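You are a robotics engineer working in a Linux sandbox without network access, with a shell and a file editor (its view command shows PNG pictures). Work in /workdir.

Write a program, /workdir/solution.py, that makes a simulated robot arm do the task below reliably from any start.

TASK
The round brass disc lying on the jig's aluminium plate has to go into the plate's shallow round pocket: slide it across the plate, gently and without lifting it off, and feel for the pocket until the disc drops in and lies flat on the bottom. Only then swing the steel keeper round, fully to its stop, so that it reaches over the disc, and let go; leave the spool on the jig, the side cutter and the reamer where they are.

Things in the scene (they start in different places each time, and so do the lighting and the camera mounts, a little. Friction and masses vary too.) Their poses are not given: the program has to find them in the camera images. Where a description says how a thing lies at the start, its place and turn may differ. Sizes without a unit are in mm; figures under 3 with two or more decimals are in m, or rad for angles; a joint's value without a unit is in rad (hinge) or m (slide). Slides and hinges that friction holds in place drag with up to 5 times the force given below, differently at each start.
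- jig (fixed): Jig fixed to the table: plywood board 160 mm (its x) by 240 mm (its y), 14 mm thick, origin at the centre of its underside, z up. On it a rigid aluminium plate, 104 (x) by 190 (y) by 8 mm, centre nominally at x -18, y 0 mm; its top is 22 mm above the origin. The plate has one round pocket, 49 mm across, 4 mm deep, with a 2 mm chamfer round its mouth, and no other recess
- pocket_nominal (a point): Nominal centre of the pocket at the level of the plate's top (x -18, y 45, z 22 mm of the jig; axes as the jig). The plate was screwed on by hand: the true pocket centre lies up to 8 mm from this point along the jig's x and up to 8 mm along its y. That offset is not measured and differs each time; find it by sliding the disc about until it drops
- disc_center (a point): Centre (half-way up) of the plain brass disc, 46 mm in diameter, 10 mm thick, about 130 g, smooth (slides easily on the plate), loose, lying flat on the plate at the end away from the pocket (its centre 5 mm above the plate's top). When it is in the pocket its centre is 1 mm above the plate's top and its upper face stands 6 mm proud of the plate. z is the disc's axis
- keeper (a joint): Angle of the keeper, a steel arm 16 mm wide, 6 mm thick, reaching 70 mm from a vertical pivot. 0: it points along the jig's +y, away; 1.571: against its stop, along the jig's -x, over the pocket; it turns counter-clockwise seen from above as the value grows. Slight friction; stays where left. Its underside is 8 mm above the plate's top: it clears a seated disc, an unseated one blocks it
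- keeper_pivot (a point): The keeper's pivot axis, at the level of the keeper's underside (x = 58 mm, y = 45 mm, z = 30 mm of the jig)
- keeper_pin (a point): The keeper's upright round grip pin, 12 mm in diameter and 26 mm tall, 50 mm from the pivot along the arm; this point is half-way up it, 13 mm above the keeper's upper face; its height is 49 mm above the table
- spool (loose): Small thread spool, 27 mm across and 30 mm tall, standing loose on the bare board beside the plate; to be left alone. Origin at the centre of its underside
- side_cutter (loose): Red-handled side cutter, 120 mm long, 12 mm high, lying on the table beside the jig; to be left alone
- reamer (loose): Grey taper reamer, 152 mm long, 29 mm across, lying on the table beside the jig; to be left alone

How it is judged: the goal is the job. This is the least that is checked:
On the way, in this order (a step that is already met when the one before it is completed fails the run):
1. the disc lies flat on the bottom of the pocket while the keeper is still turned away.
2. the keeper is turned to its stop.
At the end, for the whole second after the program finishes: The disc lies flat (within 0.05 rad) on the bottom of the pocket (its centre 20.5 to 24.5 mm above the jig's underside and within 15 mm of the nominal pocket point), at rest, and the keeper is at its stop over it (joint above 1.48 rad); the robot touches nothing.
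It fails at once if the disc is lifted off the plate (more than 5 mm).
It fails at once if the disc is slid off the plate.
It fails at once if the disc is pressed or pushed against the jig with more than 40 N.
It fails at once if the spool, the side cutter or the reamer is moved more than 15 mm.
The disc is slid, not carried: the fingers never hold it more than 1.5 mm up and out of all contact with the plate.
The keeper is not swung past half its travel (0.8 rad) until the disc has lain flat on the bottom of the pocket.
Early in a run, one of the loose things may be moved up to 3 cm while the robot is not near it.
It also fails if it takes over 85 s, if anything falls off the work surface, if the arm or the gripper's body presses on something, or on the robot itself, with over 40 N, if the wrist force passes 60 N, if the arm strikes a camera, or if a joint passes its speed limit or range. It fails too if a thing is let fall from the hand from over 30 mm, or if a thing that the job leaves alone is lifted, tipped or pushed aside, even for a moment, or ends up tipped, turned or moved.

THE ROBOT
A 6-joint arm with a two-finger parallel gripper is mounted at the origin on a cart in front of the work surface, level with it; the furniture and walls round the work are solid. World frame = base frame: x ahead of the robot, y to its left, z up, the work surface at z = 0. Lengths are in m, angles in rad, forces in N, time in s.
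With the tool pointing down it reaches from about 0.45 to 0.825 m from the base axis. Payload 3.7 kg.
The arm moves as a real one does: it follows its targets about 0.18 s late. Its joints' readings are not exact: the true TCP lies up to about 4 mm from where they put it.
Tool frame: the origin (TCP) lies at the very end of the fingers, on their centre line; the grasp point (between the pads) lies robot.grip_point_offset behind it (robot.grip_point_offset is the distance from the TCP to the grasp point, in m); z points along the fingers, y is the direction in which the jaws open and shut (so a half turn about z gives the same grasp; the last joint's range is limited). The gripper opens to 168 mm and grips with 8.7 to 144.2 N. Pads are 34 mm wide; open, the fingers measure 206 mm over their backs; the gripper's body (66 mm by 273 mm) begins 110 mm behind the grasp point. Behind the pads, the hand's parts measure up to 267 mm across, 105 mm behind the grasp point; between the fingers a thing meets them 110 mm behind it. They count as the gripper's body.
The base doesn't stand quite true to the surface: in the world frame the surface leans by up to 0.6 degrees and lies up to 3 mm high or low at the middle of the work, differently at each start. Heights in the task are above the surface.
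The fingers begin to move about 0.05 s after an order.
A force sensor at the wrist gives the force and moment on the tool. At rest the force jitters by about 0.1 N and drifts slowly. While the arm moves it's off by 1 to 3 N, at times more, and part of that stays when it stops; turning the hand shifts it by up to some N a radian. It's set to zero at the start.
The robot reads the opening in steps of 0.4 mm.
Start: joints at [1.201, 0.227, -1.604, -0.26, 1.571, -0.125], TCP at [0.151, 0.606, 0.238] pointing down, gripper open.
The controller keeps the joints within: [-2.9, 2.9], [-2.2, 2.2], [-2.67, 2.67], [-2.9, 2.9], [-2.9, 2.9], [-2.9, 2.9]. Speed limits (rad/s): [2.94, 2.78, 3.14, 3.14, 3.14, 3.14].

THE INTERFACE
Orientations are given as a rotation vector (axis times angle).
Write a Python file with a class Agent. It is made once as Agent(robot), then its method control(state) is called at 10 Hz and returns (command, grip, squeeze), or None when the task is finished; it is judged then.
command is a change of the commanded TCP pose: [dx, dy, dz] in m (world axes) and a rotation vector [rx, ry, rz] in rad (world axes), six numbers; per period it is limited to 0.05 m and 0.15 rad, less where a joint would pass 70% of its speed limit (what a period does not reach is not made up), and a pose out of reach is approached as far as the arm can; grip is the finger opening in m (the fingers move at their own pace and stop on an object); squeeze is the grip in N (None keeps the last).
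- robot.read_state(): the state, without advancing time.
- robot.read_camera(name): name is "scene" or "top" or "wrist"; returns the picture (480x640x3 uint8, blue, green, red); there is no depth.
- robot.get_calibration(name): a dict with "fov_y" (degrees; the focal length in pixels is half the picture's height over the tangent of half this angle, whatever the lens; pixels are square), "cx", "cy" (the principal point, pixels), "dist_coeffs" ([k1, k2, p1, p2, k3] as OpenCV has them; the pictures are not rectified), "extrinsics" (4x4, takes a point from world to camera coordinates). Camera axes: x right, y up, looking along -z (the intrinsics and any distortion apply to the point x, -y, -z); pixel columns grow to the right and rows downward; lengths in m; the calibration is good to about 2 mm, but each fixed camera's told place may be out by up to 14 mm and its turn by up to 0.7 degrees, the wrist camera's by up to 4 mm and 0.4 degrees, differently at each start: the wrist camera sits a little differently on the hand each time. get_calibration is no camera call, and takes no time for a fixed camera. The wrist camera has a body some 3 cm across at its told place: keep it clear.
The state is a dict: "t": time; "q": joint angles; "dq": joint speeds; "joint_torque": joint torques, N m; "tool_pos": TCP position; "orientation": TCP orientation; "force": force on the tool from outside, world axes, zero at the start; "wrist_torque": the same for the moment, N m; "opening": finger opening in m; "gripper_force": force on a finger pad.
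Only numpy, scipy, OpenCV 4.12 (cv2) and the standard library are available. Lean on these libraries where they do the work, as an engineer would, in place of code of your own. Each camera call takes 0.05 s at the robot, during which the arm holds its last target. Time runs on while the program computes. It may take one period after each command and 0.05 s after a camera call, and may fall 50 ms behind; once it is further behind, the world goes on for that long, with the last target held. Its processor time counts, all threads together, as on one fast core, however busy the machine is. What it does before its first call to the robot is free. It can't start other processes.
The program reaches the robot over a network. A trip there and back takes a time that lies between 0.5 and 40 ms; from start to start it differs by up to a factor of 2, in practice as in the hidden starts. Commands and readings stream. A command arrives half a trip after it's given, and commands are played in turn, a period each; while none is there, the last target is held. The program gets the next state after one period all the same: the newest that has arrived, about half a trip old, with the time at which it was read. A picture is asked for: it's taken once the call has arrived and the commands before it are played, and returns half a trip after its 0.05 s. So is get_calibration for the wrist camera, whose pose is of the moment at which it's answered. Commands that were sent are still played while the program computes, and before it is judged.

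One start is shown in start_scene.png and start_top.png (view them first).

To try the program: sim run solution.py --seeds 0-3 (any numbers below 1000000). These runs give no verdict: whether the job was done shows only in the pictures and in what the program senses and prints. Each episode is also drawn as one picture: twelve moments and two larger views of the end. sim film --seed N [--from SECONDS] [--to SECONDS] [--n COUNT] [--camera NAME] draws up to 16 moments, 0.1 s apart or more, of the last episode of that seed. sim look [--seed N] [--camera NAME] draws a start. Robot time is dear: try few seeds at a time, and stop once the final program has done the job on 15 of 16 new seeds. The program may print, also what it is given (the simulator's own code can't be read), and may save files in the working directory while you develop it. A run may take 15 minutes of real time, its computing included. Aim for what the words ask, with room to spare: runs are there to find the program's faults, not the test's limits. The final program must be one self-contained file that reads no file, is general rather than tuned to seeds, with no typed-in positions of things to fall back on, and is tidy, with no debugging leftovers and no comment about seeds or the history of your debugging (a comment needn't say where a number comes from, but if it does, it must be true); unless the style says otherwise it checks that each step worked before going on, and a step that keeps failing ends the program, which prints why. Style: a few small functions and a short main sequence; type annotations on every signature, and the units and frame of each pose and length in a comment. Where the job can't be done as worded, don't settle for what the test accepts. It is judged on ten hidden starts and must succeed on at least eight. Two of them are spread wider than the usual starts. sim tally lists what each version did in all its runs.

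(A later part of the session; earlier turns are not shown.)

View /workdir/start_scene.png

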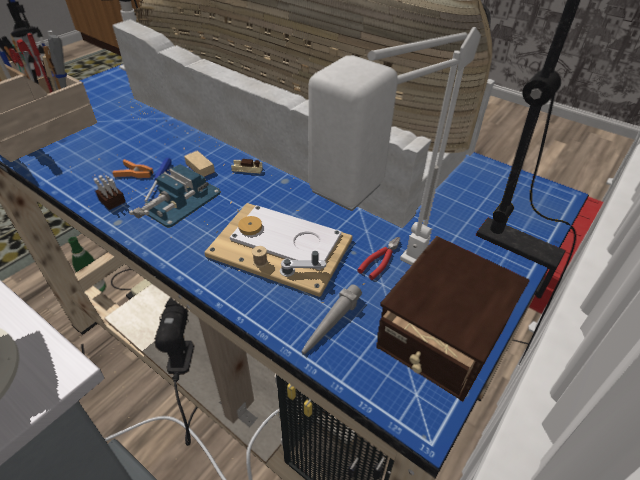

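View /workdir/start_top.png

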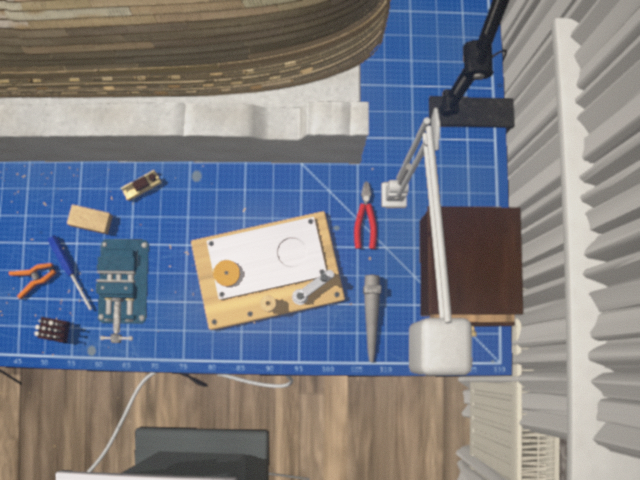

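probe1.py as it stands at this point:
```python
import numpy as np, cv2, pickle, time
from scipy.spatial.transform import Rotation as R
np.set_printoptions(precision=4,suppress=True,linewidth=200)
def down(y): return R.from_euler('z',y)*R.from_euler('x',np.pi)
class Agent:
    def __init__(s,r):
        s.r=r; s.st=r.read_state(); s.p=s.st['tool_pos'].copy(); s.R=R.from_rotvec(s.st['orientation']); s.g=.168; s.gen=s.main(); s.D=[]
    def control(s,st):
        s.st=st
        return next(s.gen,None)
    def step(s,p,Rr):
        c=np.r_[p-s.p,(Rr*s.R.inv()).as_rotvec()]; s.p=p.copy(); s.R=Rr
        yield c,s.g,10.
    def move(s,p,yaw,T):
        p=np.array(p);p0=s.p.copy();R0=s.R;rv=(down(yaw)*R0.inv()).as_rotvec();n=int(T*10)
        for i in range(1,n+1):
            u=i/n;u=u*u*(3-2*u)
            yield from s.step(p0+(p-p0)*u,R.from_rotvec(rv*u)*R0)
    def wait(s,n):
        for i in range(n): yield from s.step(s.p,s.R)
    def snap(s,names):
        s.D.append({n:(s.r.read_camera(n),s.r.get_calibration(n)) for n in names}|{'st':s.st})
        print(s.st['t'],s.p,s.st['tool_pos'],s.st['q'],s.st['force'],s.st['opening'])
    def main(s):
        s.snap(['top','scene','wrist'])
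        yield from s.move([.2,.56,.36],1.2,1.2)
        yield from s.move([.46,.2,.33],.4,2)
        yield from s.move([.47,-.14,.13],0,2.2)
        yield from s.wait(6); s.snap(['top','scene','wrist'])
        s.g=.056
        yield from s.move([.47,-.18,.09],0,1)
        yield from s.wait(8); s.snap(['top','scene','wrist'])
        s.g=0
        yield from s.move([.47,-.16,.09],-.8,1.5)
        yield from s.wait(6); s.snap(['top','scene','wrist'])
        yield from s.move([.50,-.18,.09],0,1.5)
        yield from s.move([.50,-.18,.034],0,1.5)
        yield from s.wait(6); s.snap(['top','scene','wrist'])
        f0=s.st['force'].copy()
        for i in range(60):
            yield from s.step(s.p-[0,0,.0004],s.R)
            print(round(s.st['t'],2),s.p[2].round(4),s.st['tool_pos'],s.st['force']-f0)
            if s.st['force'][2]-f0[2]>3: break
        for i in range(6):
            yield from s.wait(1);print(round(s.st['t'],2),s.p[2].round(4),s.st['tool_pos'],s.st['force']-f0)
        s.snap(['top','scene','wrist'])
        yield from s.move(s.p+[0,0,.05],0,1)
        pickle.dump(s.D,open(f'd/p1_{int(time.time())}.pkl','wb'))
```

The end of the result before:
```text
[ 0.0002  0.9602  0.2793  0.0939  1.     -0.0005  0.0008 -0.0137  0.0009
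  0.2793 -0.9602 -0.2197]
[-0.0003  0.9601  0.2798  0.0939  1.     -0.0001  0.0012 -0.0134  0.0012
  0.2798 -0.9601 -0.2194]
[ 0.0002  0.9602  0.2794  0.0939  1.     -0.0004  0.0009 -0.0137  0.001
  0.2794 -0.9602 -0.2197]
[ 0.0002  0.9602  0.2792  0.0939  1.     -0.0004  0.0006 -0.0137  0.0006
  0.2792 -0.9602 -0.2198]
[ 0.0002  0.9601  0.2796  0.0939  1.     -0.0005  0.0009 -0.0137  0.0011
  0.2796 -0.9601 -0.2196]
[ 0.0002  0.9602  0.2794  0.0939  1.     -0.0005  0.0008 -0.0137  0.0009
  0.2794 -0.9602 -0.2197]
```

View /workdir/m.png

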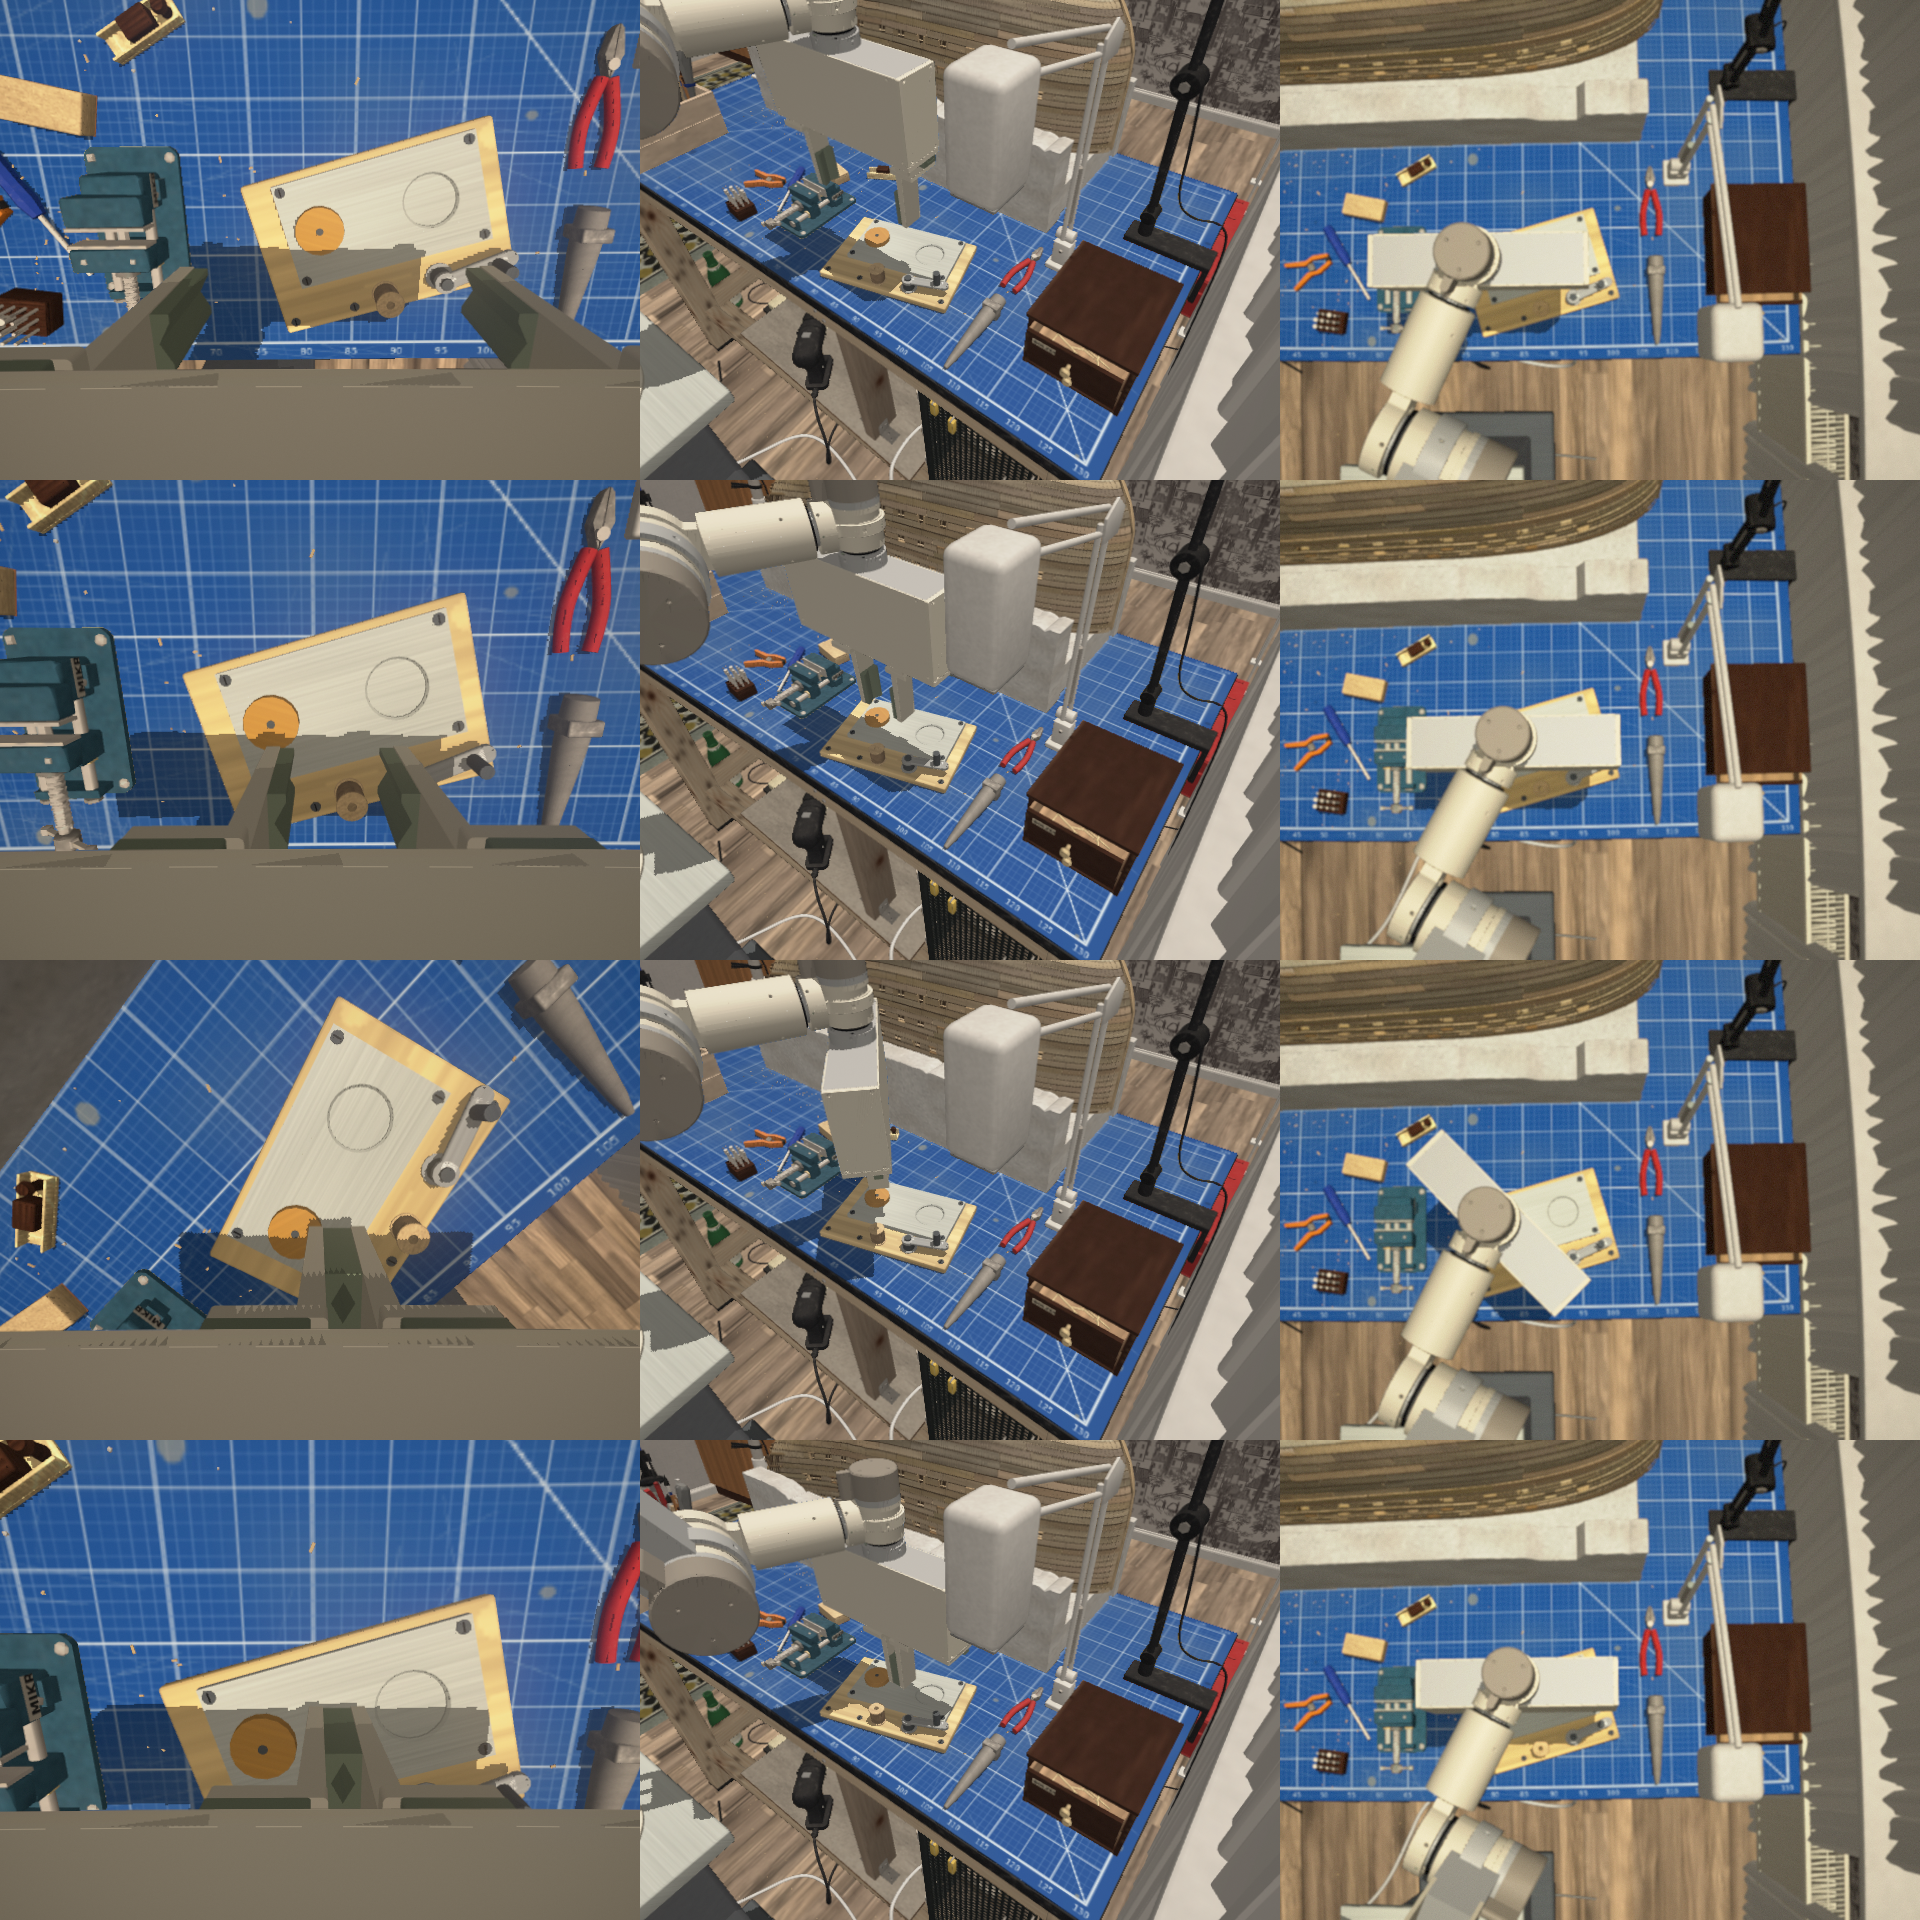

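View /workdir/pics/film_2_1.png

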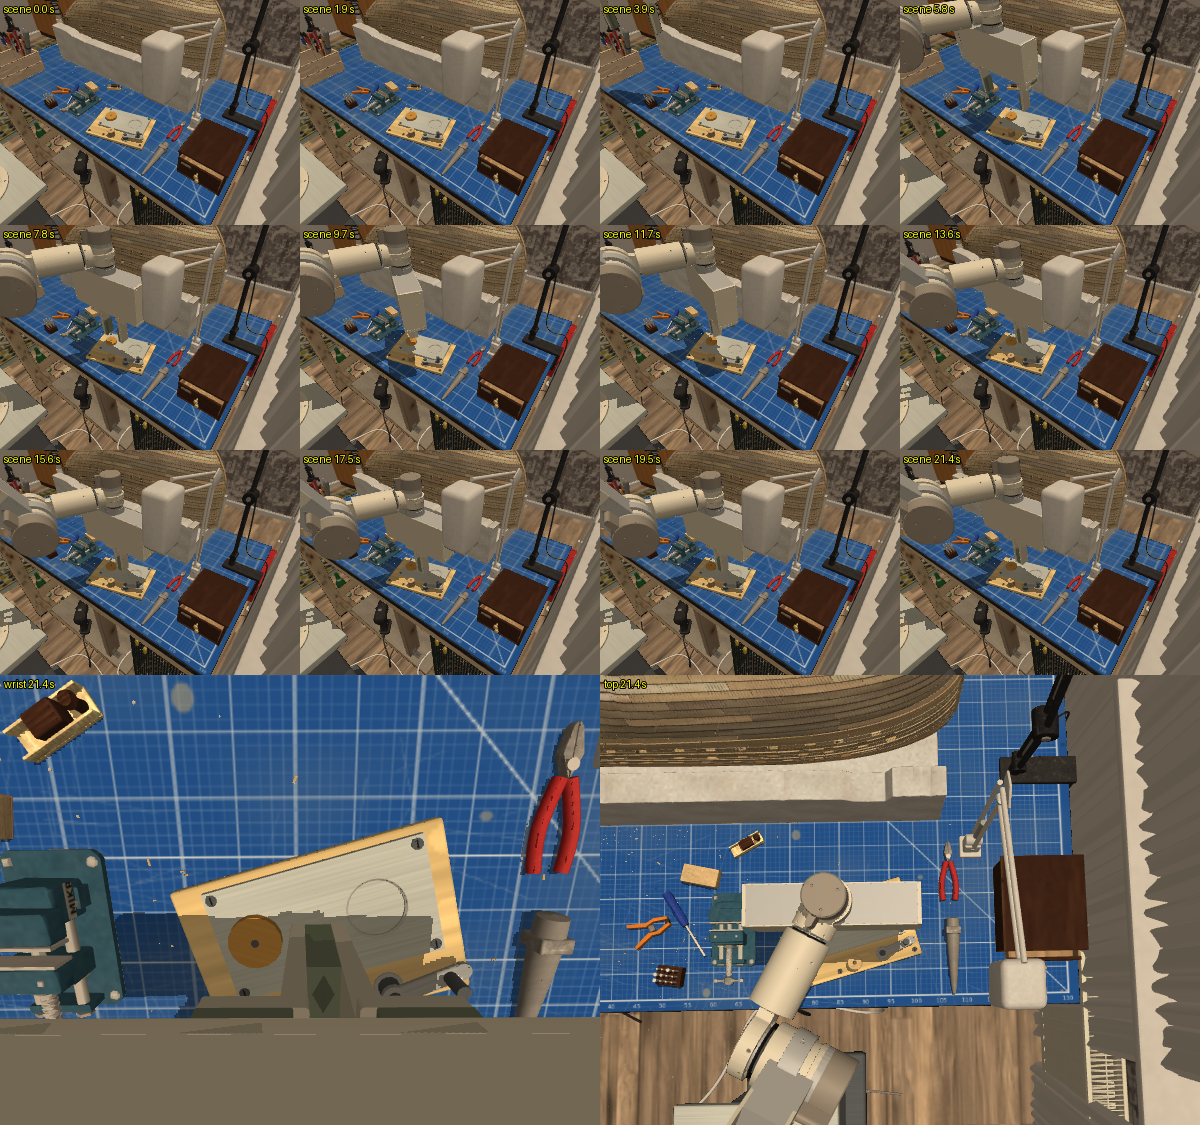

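```bash
cd /workdir; cat > v.py <<'E'
import cv2,numpy as np,pickle,glob
np.set_printoptions(precision=4,suppress=True)
def K(c):
    f=240/np.tan(np.radians(c['fov_y']/2));return np.array([[f,0,c['cx']],[0,f,c['cy']],[0,0,1]])
def proj(c,P):
    E=np.diag([1,-1,-1])@c['extrinsics'][:3]
    return cv2.projectPoints(np.array(P,float).reshape(-1,3),cv2.Rodrigues(E[:,:3])[0],E[:,3],K(c),c['dist_coeffs'])[0][:,0]
def rect(im,c,cen,z,half=.16,res=.00033):
    g=np.arange(-half,half,res);Y,X=np.meshgrid(cen[1]-g,cen[0]-g)
    uv=proj(c,np.stack([X,Y,X*0+z],-1)).reshape(len(g),len(g),2).astype('f4')
    return cv2.remap(im,uv,None,cv2.INTER_CUBIC)
E
python3 -c "
from v import *
D=pickle.load(open(glob.glob('d/p1*')[0],'rb'))
z=lambda a,k:cv2.resize(a,None,fx=k,fy=k,interpolation=cv2.INTER_CUBIC)
a=z(D[1]['wrist'][0][250:370,100:260],4);b=z(D[2]['wrist'][0][250:370,230:390],4);c=z(D[1]['scene'][0][120:240,140:300],4)
r=np.hstack([rect(*D[i]['wrist'],(.47,-.18),.022,res=.32/960)[:960,:960] for i in (1,3)])
cv2.imwrite('m.png',np.vstack([np.hstack([a,b,c]),r]))
"
```

View /workdir/m.png

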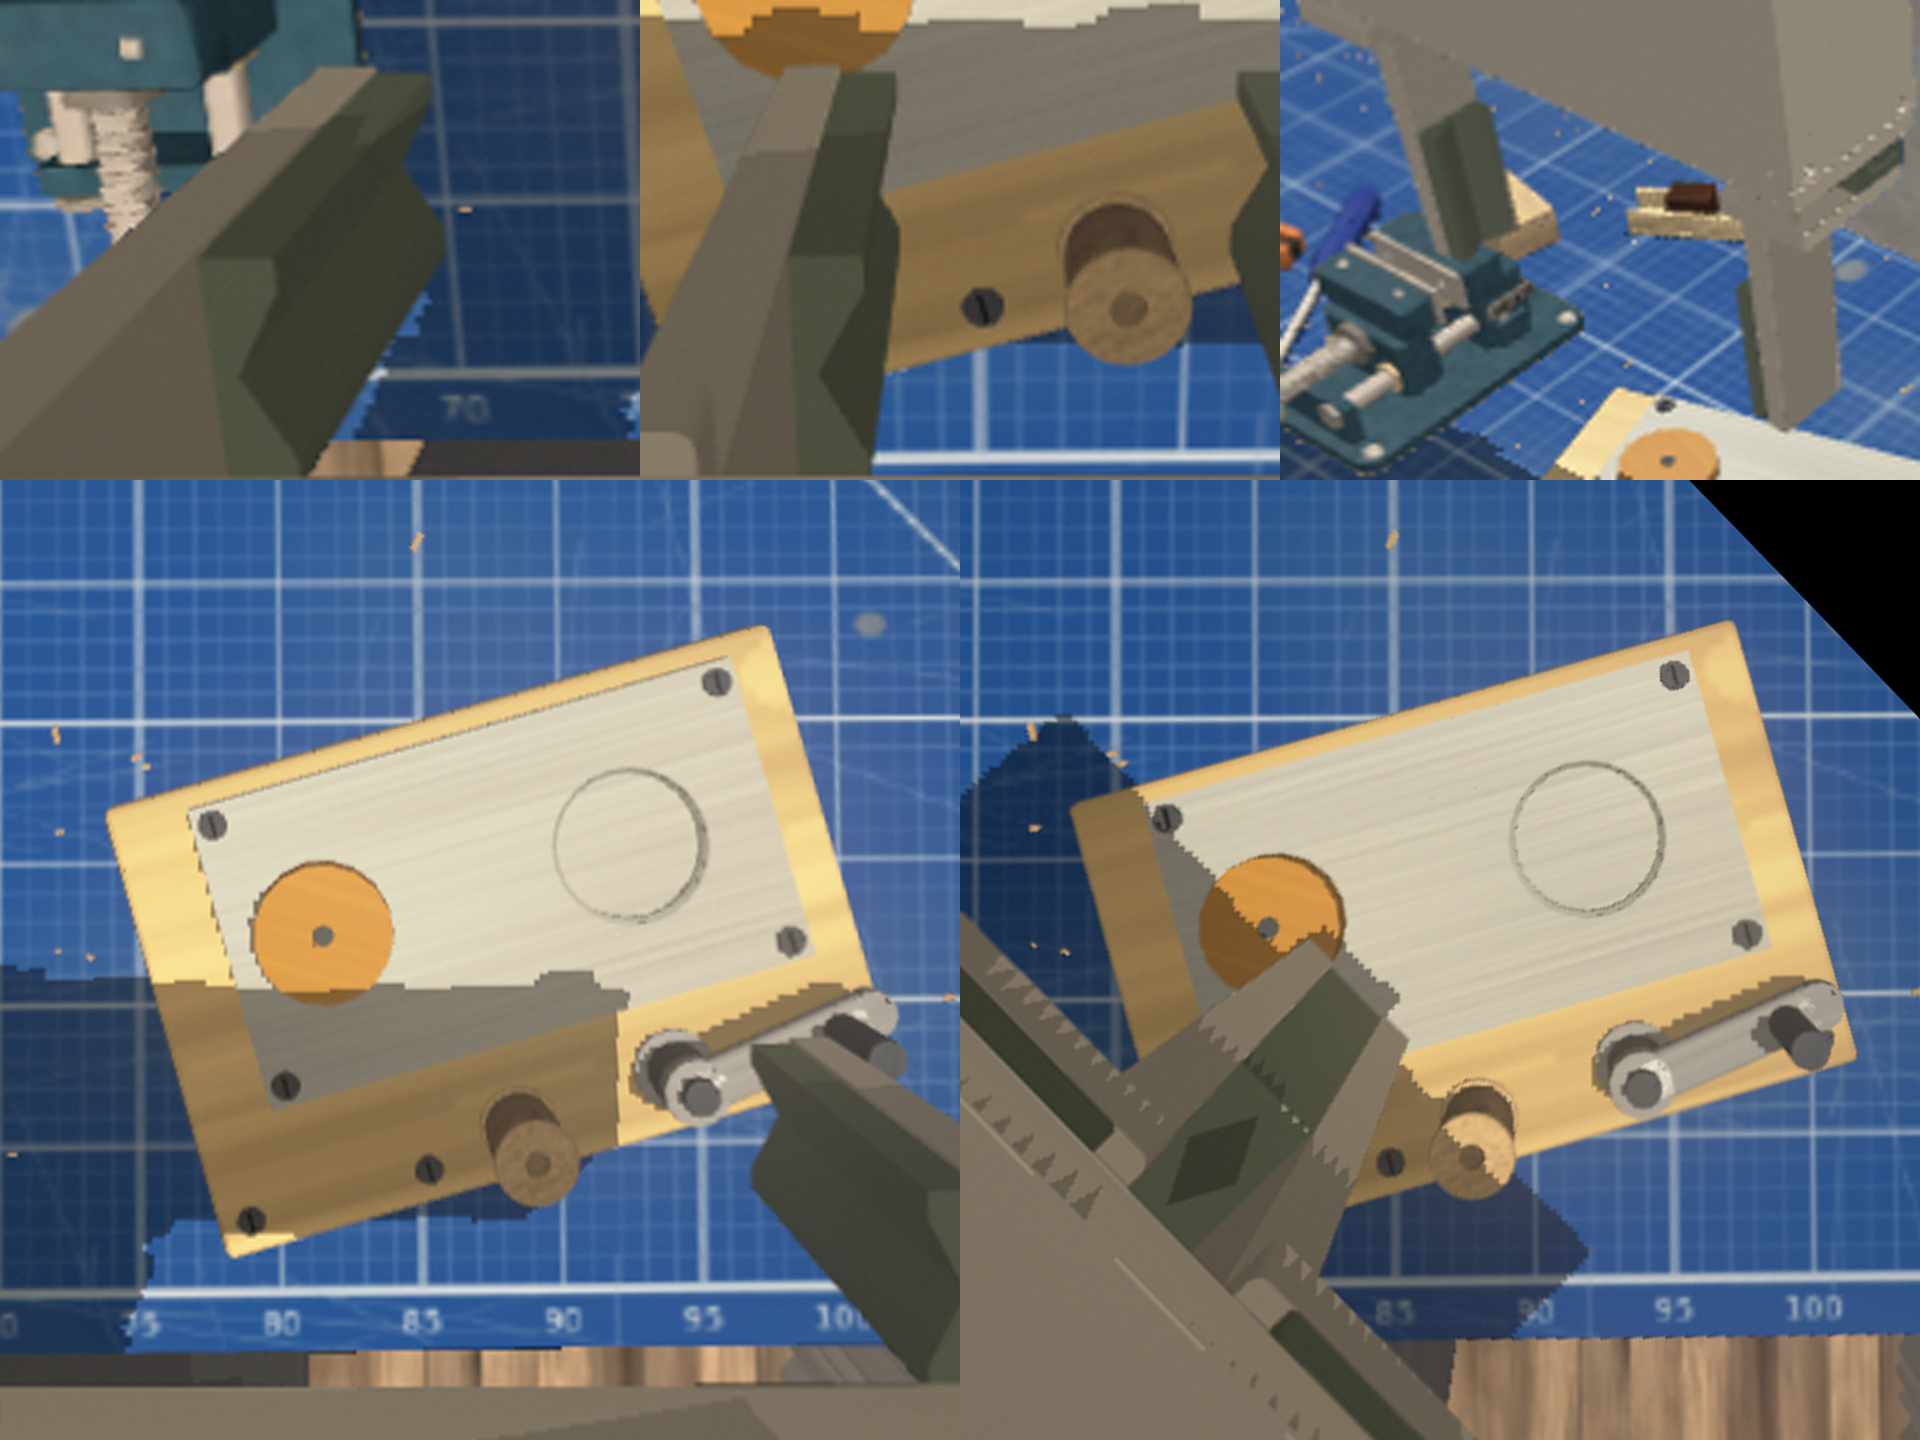

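```bash
cd /workdir; cat > coarse.py <<'E'
from v import *
def find_jig(im,c):
    res=.004
    T=np.linalg.inv(c['extrinsics']); cen=T[:3,3]-T[:3,2]*T[2,3]/T[2,2]
    n=110; g=np.arange(-n,n+1)*res; X,Y=np.meshgrid(cen[0]+g,cen[1]+g)
    uv=proj(c,np.stack([X,Y,X*0+.018],-1)).reshape(len(g),len(g),2).astype('f4')
    b,gr,r=cv2.split(cv2.remap(cv2.blur(im,(3,3)),uv,None,cv2.INTER_LINEAR).astype('f4')+5)
    warm=np.clip((r-b)/(r+b),-.2,.2)
    k=np.arange(-40,41)*res; U,V=np.meshgrid(k,k); best=[]
    for a in np.radians(np.arange(0,360,4)):
        x=U*np.cos(a)+V*np.sin(a); y=-U*np.sin(a)+V*np.cos(a)
        t=np.full(x.shape,-1,'f4'); t[(abs(x)<.08)&(abs(y)<.12)]=1; t[(abs(x+.018)<.052)&(abs(y)<.095)]=0
        m=((abs(x)<.1)&(abs(y)<.14))
        t=((t-t[m].mean())*m).astype('f4'); t/=np.abs(t).sum()
        s=cv2.filter2D(warm,-1,t,borderType=cv2.BORDER_CONSTANT)/.2
        i=np.unravel_index(s.argmax(),s.shape); best.append((s[i],X[i],Y[i],a))
    best=np.array(best); i=best[:,0].argmax()
    far=np.abs((best[:,3]-best[i,3]+np.pi)%(2*np.pi)-np.pi)>.5
    return best[i],best[far,0].max()
if __name__=='__main__':
    import time
    D=pickle.load(open(glob.glob('d/p1*')[0],'rb'))
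    for f in [f'pics/look_{i}.png' for i in range(1,7)]+['start_top.png']:
        t=time.time();print(find_jig(cv2.imread(f),D[0]['top'][1]),time.time()-t)
E
python3 coarse.py
cat > probe2.py <<'E'
E
python3 - <<'E'
s=open('/workdir/probe1.py').read()
v=open('/workdir/v.py').read(); c=open('/workdir/coarse.py').read().replace('from v import *','').split("if __name__")[0]
s=s[:s.index("        yield from s.move([.2,.56")]+'''        (sc,x,y,a),_=find_jig(*s.D[0]['top']); print(sc,x,y,a)
        s.g=.168
        yield from s.move([.2,.56,.35],1.2,.9)
        yield from s.move([.46,.12,.32],.3,1.8)
        yield from s.move([x-.04,y+.02,.11],0,1.6)
        yield from s.wait(5); s.snap(['wrist','top','scene'])
        pickle.dump(s.D,open(f'd/p2_{x:.4f}.pkl','wb'))
'''
open('/workdir/probe2.py','w').write(v+c+s)
E
```

```text
(array([ 0.8745,  0.4688, -0.1727,  3.4208]), np.float64(0.778873860836029)) 0.2957127094268799
(array([ 0.8418,  0.5208, -0.1807,  2.9322]), np.float64(0.7126197814941406)) 0.3374452590942383
(array([ 0.8428,  0.5168, -0.1967,  3.2114]), np.float64(0.7206000089645386)) 0.2892422676086426
(array([ 0.7478,  0.4528, -0.1607,  2.9322]), np.float64(0.6363759636878967)) 0.27068638801574707
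(array([ 0.7957,  0.4528, -0.2047,  3.002 ]), np.float64(0.6601586937904358)) 0.31697535514831543
(array([ 0.748 ,  0.5448, -0.2007,  3.002 ]), np.float64(0.598949134349823)) 0.30877256393432617
(array([ 0.8183,  0.4728, -0.1887,  3.351 ]), np.float64(0.6830465197563171)) 0.2652435302734375
```

```bash
cd /workdir; sim run probe2.py --seeds 2-6 | grep -v '^    0.0 '; python3 -c "
from v import *
F=sorted(glob.glob('d/p2*'));print(F)
ims=[pickle.load(open(f,'rb'))[1]['wrist'][0][40:370,100:540] for f in F]
ims.append(ims[0]*0)
cv2.imwrite('m.png',cv2.resize(np.vstack([np.hstack(ims[i:i+2]) for i in (0,2,4)]),None,fx=2,fy=2,interpolation=cv2.INTER_CUBIC))"
```

View /workdir/m.png

```text
seed 2: ran (6.86 s, 0.23 s of it while the program computed)
  peaks (forces smoothed over 0.04 s; joint_speed as a share of its limit): {'wrist_N': 1.9, 'joint_speed': 0.31}
  printed:
    0.8301225900650024 0.5524288765910795 -0.1836963560218928 2.8623399732707004
    5.2833 [ 0.5124 -0.1637  0.11  ] [ 0.5129 -0.163   0.1116] [-0.4532  0.1703 -2.1214 -0.7239  1.5711 -0.4545] [-0.7558 -0.5307  0.2811] 0.167926
seed 3: ran (6.96 s, 0.33 s of it while the program computed)
  peaks (forces smoothed over 0.04 s; joint_speed as a share of its limit): {'wrist_N': 1.91, 'joint_speed': 0.31}
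  printed:
    0.8563326001167297 0.5379014805571108 -0.20862577103610247 3.2114058236695664
    5.3833 [ 0.4979 -0.1886  0.11  ] [ 0.4984 -0.1879  0.1113] [-0.5075  0.1565 -2.1392 -0.7274  1.5708 -0.5089] [ 0.2461 -0.6733 -0.5684] 0.167926
seed 4: ran (6.92 s, 0.33 s of it while the program computed)
  peaks (forces smoothed over 0.04 s; joint_speed as a share of its limit): {'wrist_N': 1.91, 'joint_speed': 0.31}
  printed:
    0.7714323401451111 0.49172860577063743 -0.17346150852511893 2.8623399732707004
    5.3667 [ 0.4517 -0.1535  0.11  ] [ 0.4525 -0.1525  0.112 ] [-0.4896 -0.0024 -2.3133 -0.744   1.5714 -0.491 ] [ 0.2375  1.9614 -0.003 ] 0.167926
seed 5: ran (6.82 s, 0.25 s of it while the program computed)
  peaks (forces smoothed over 0.04 s; joint_speed as a share of its limit): {'wrist_N': 1.89, 'joint_speed': 0.31}
  printed:
    0.8548859357833862 0.47927157797587744 -0.2100574333548874 3.001966313430247
    5.275 [ 0.4393 -0.1901  0.11  ] [ 0.4399 -0.189   0.1119] [-0.5699  0.0019 -2.3092 -0.7439  1.5716 -0.5714] [ 1.4052 -0.4457  0.406 ] 0.167926
seed 6: ran (6.77 s, 0.23 s of it while the program computed)
  peaks (forces smoothed over 0.04 s; joint_speed as a share of its limit): {'wrist_N': 1.9, 'joint_speed': 0.31}
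  printed:
    0.80126953125 0.5580356844364427 -0.21430583159746802 3.07177948351002
    5.2417 [ 0.518  -0.1943  0.11  ] [ 0.5185 -0.1936  0.1116] [-0.4988  0.2105 -2.0707 -0.7134  1.5711 -0.5001] [ 0.2578 -1.8356 -0.1049] 0.167926
seed 2 drawn, picture: /workdir/pics/film_7_2.png
seed 3 drawn, picture: /workdir/pics/film_7_3.png
seed 4 drawn, picture: /workdir/pics/film_7_4.png
seed 5 drawn, picture: /workdir/pics/film_7_5.png
seed 6 drawn, picture: /workdir/pics/film_7_6.png
5 run
['d/p2_0.4793.pkl', 'd/p2_0.4917.pkl', 'd/p2_0.5379.pkl', 'd/p2_0.5524.pkl', 'd/p2_0.5580.pkl']
```

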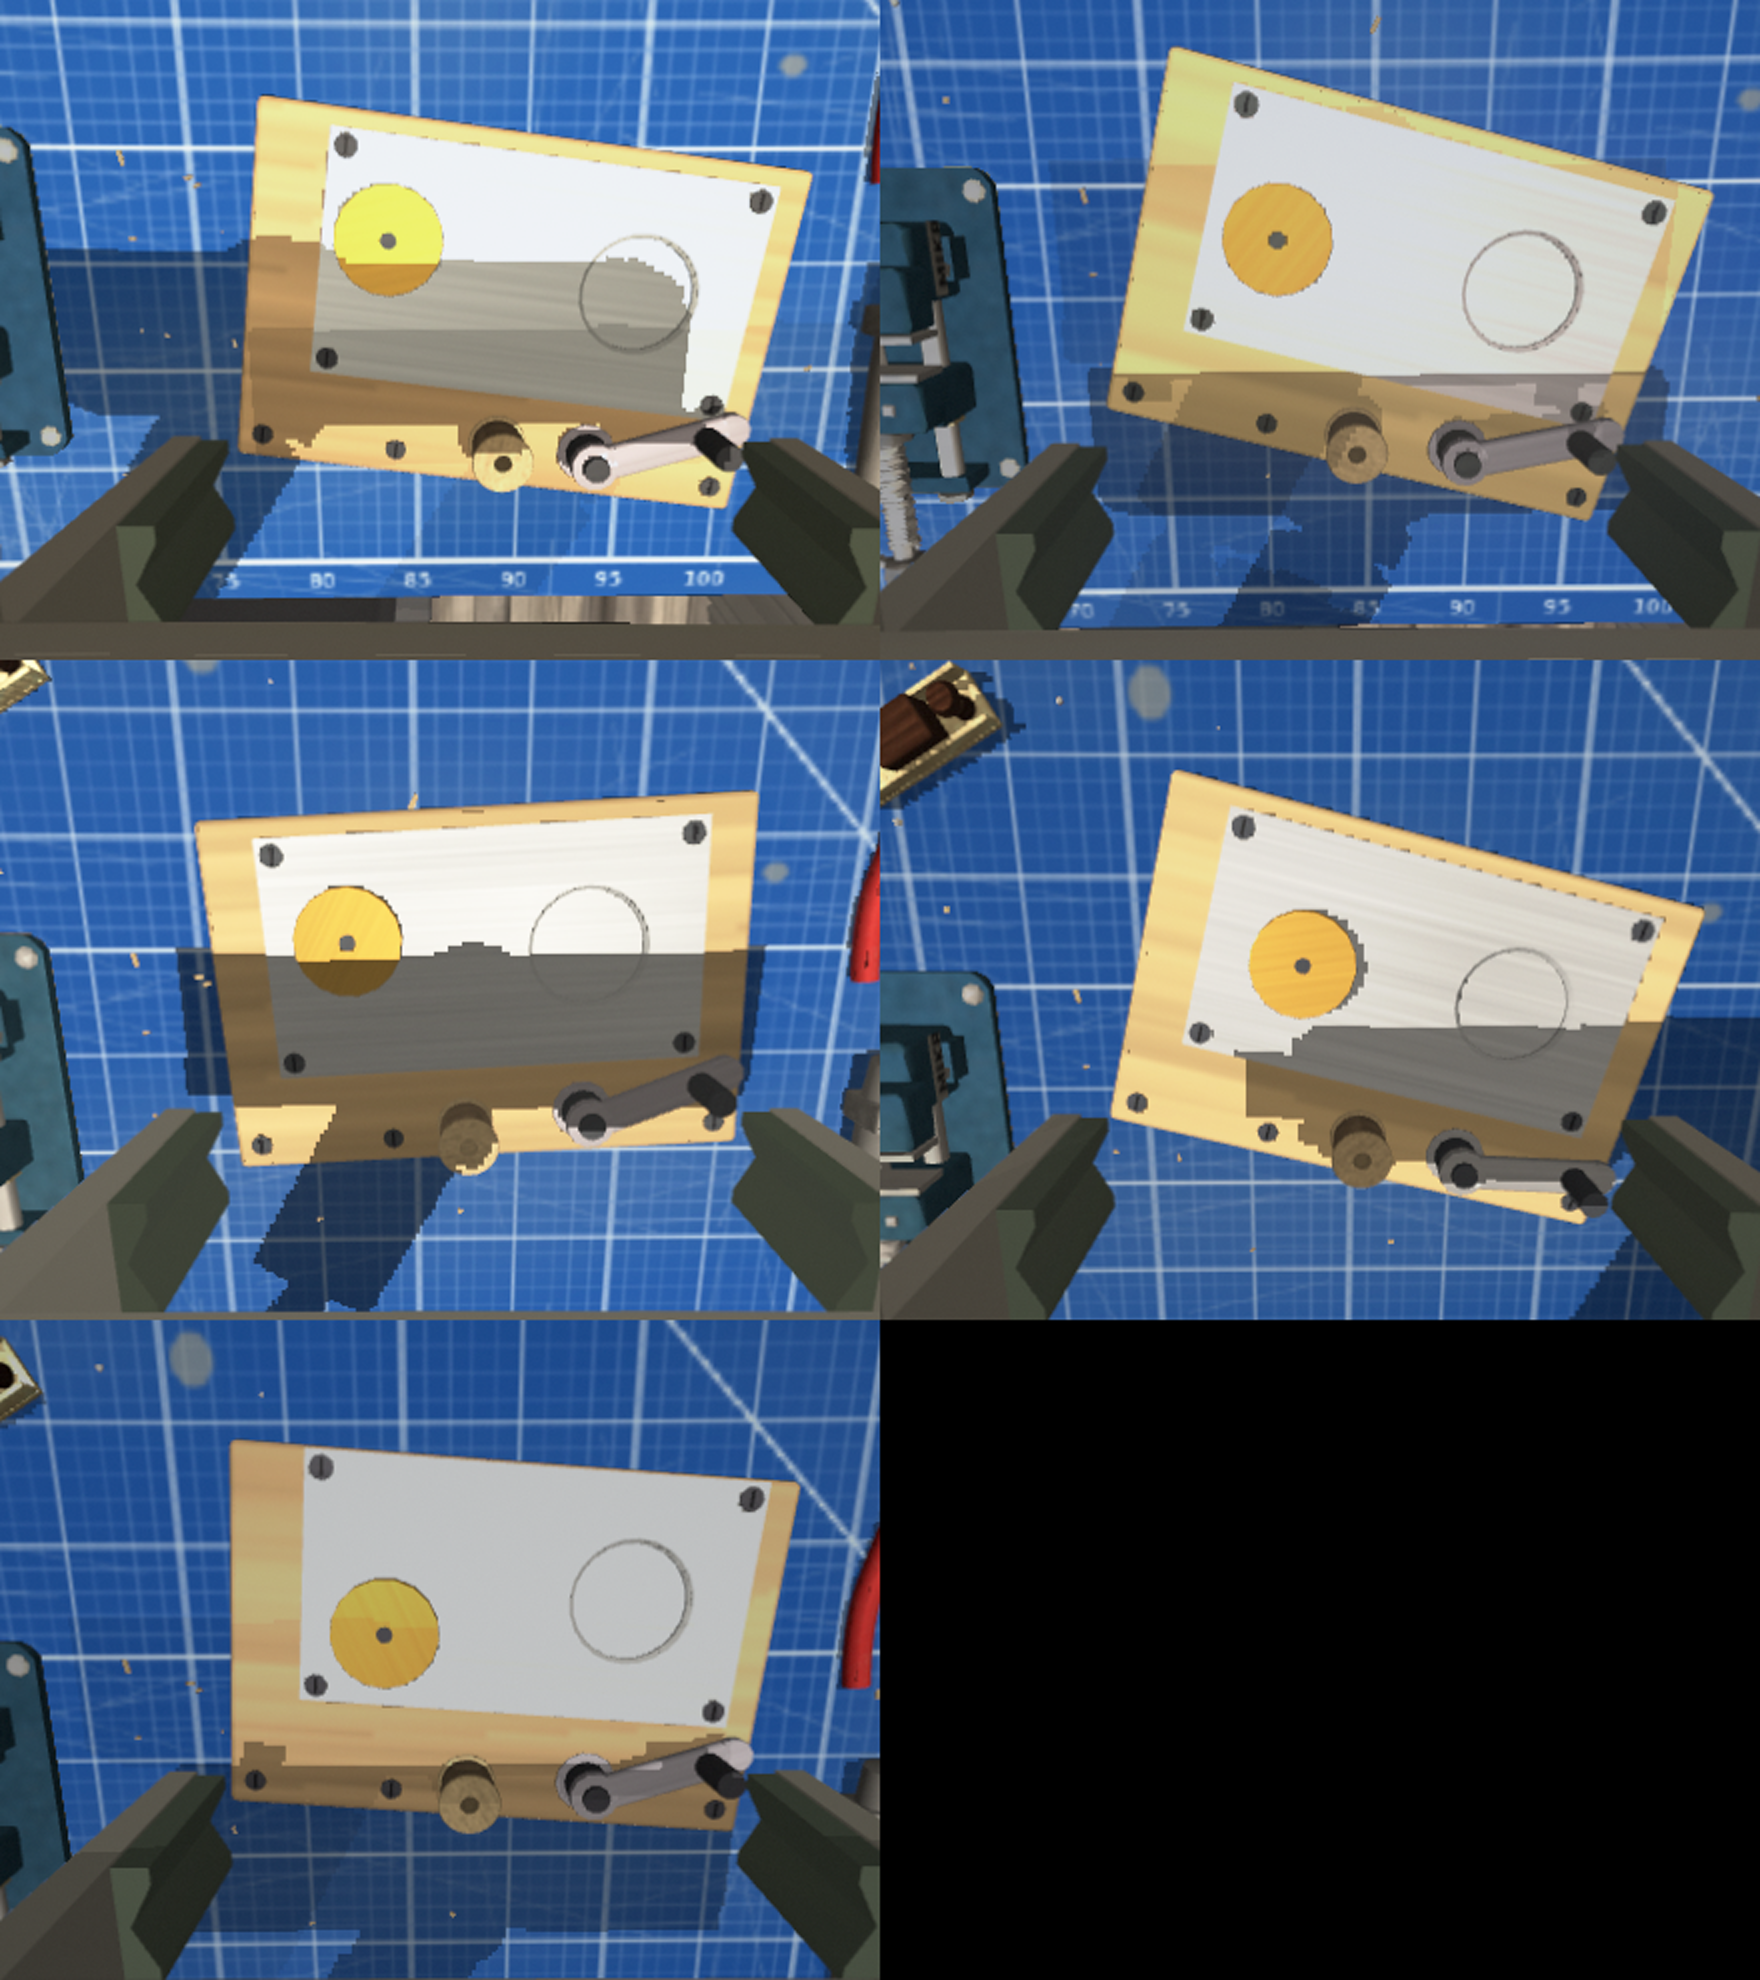

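```bash
cd /workdir; cat > fine.py <<'E'
from v import *
from coarse import find_jig
def patch(f,c,cen,z,half,res):
    n=int(round(half/res));g=np.arange(-n,n+1)*res;X,Y=np.meshgrid(cen[0]+g,cen[1]+g)
    return cv2.remap(f,proj(c,np.stack([X,Y,X*0+z],-1)).reshape(len(g),len(g),2).astype('f4'),None,cv2.INTER_LINEAR),n
def circ(f,c,cen,z,r,win,res=.0004,d=.001,s=.25,ridge=False):
    P,n=patch(f,c,cen,z,win+r+d+2*res,res);w=int(win/res)
    at=lambda q,a:cv2.getRectSubPix(P,(2*w+1,2*w+1),(n+q*np.cos(a)/res,n+q*np.sin(a)/res))
    A=np.arange(32)*np.pi/16
    S=np.mean([np.tanh(((np.minimum(at(r+d,a),at(r-d,a))-at(r,a)) if ridge else at(r+d,a)-at(r-d,a))/s) for a in A],0)
    i=np.unravel_index(S.argmax(),S.shape)
    return np.array(cen[:2])+(np.array(i[::-1])-w)*res,S[i]
rot=lambda a:np.array([[np.cos(a),-np.sin(a)],[np.sin(a),np.cos(a)]])
if __name__=='__main__':
  out=[]
  for fn in sorted(glob.glob('d/p[12]*')):
    D=pickle.load(open(fn,'rb'));(sc,x,y,a),_=find_jig(*D[0]['top']);im,c=D[1]['wrist']
    L=np.log(im.astype('f4')+8);f=L[...,2];o=np.array([x,y])
    M=np.array([[-43,-86],[43,-86],[43,86],[-43,86]])*1e-3
    def best(f,cen,z,rs,win,**k):
        R=[circ(f,c,cen,z,r,win,**k)+(r,) for r in rs];return max(R,key=lambda t:t[1])
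    S=[]
    for m in M:
        p,s=circ(f,c,o+rot(a)@(m+[-.018,0]),.022,.005,.03,res=.0008);S.append(best(f,p,.022,np.arange(.004,.006,.0002),.002,res=.0002))
    P=np.array([s[0] for s in S]);pc=P.mean(0);v=(P[2]+P[3]-P[0]-P[1]);th=np.arctan2(v[1],v[0])-np.pi/2
    loc=lambda p:((p-pc)@rot(th)*1e3).round(1)
    print(fn,'coarse err',(pc+rot(th)@[.018,0]-o).round(3),round(np.degrees((th-a+np.pi)%(2*np.pi)-np.pi),1));print(' screws',loc(P).ravel(),[(round(float(s[1]),2),round(float(s[2]*1e3),1)) for s in S])
    p=best(f,pc+rot(th)@[0,.045],.021,np.arange(.024,.027,.0004),.012,d=.002,s=.08,ridge=True);print(' pocket',loc(p[0]),p[1:])
    ch=L[...,0]-L[...,2]
    p=best(ch,pc+rot(th)@[0,-.055],.032,[.023],.03,res=.0008);print(' disc',loc(p[0]),p[1:])
    p=best(-ch,p[0],.032,np.arange(.0025,.0045,.0002),.003,res=.0002,s=.6);print(' dot',loc(p[0]),p[1:])
    pv=best(f,pc+rot(th)@[.076,.045],.040,np.arange(.005,.007,.0003),.012);print(' cap',loc(pv[0]),pv[1:])
    out.append(rect(im,c,pv[0]+[0,-.025],.04,.06,.0002)[:600,:600])
  cv2.imwrite('m.png',np.vstack([np.hstack(out[:3]),np.hstack(out[3:6])]))
E
python3 fine.py
```

View /workdir/m.png

```text
d/p1_1799215243.pkl coarse err [ 0.009 -0.019] -0.1
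 screws [-45.1 -87.3  45.1 -87.8  44.8  87.6 -44.8  87.4] [(0.99, 4.8), (0.98, 4.8), (0.97, 5.0), (0.98, 4.8)]
 pocket [-0.6 44.3] (np.float32(0.89426285), np.float64(0.024800000000000003))
 disc [ -2.5 -60.9] (np.float32(0.983358), 0.023)
 dot [ -2.2 -61.2] (np.float32(0.86412317), np.float64(0.0033000000000000004))
 cap [77.  39.7] (np.float32(0.96238375), np.float64(0.0065))
d/p2_0.4793.pkl coarse err [ 0.001 -0.006] 0.7
 screws [-44.6 -86.3  44.6 -86.6  44.2  86.7 -44.2  86.3] [(0.99, 4.6), (1.0, 4.6), (0.99, 4.8), (1.0, 4.8)]
 pocket [-0.2 43.8] (np.float32(0.89357173), np.float64(0.0244))
 disc [-10.1 -64.4] (np.float32(0.95352685), 0.023)
 dot [ -9.7 -64.7] (np.float32(0.808676), np.float64(0.0031000000000000003))
 cap [74.7 36.4] (np.float32(0.996428), np.float64(0.0062))
d/p2_0.4917.pkl coarse err [ 0.008 -0.007] 2.1
 screws [-44.6 -87.1  44.6 -87.3  44.5  87.4 -44.5  87. ] [(0.99, 4.8), (1.0, 4.8), (0.97, 4.8), (1.0, 4.8)]
 pocket [-0.1 43.7] (np.float32(0.9577646), np.float64(0.024800000000000003))
 disc [  3.5 -62.4] (np.float32(0.98192906), 0.023)
 dot [  3.4 -62.8] (np.float32(0.8766822), np.float64(0.0033000000000000004))
 cap [75.7 39.6] (np.float32(0.98460966), np.float64(0.0062))
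d/p2_0.5379.pkl coarse err [-0.004  0.012] -0.9
 screws [-44.7 -87.   44.7 -87.1  44.4  87.  -44.4  87.2] [(1.0, 4.8), (0.99, 4.6), (0.99, 4.6), (1.0, 4.8)]
 pocket [-0.4 44.2] (np.float32(0.6528733), np.float64(0.0244))
 disc [ -8.9 -56.9] (np.float32(0.9822441), 0.023)
 dot [ -8.6 -57.5] (np.float32(0.8986545), np.float64(0.0033000000000000004))
 cap [75.1 42.6] (np.float32(0.9914124), np.float64(0.0059))
d/p2_0.5524.pkl coarse err [-0.017 -0.005] 2.0
 screws [-44.5 -87.1  44.5 -86.9  44.5  87.2 -44.5  86.8] [(1.0, 4.8), (0.99, 4.8), (1.0, 4.6), (1.0, 4.6)]
 pocket [-0.5 43.6] (np.float32(0.82044756), np.float64(0.0244))
 disc [  2.9 -50.2] (np.float32(0.9932039), 0.023)
 dot [  3.4 -50.3] (np.float32(0.9256058), np.float64(0.0031000000000000003))
 cap [75.3 41.1] (np.float32(0.9963217), np.float64(0.0059))
d/p2_0.5580.pkl coarse err [ 0.003 -0.003] 0.0
 screws [-45.5 -88.6  45.5 -88.6  45.2  88.9 -45.2  88.3] [(0.99, 5.0), (1.0, 4.8), (1.0, 4.8), (1.0, 5.0)]
 pocket [-0.4 44.6] (np.float32(0.95814055), np.float64(0.025200000000000004))
 disc [ 19.5 -58.5] (np.float32(0.99674344), 0.023)
 dot [ 19.5 -58.9] (np.float32(0.9173312), np.float64(0.0033000000000000004))
 cap [83.7 37.5] (np.float32(0.9972149), np.float64(0.0062))
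```

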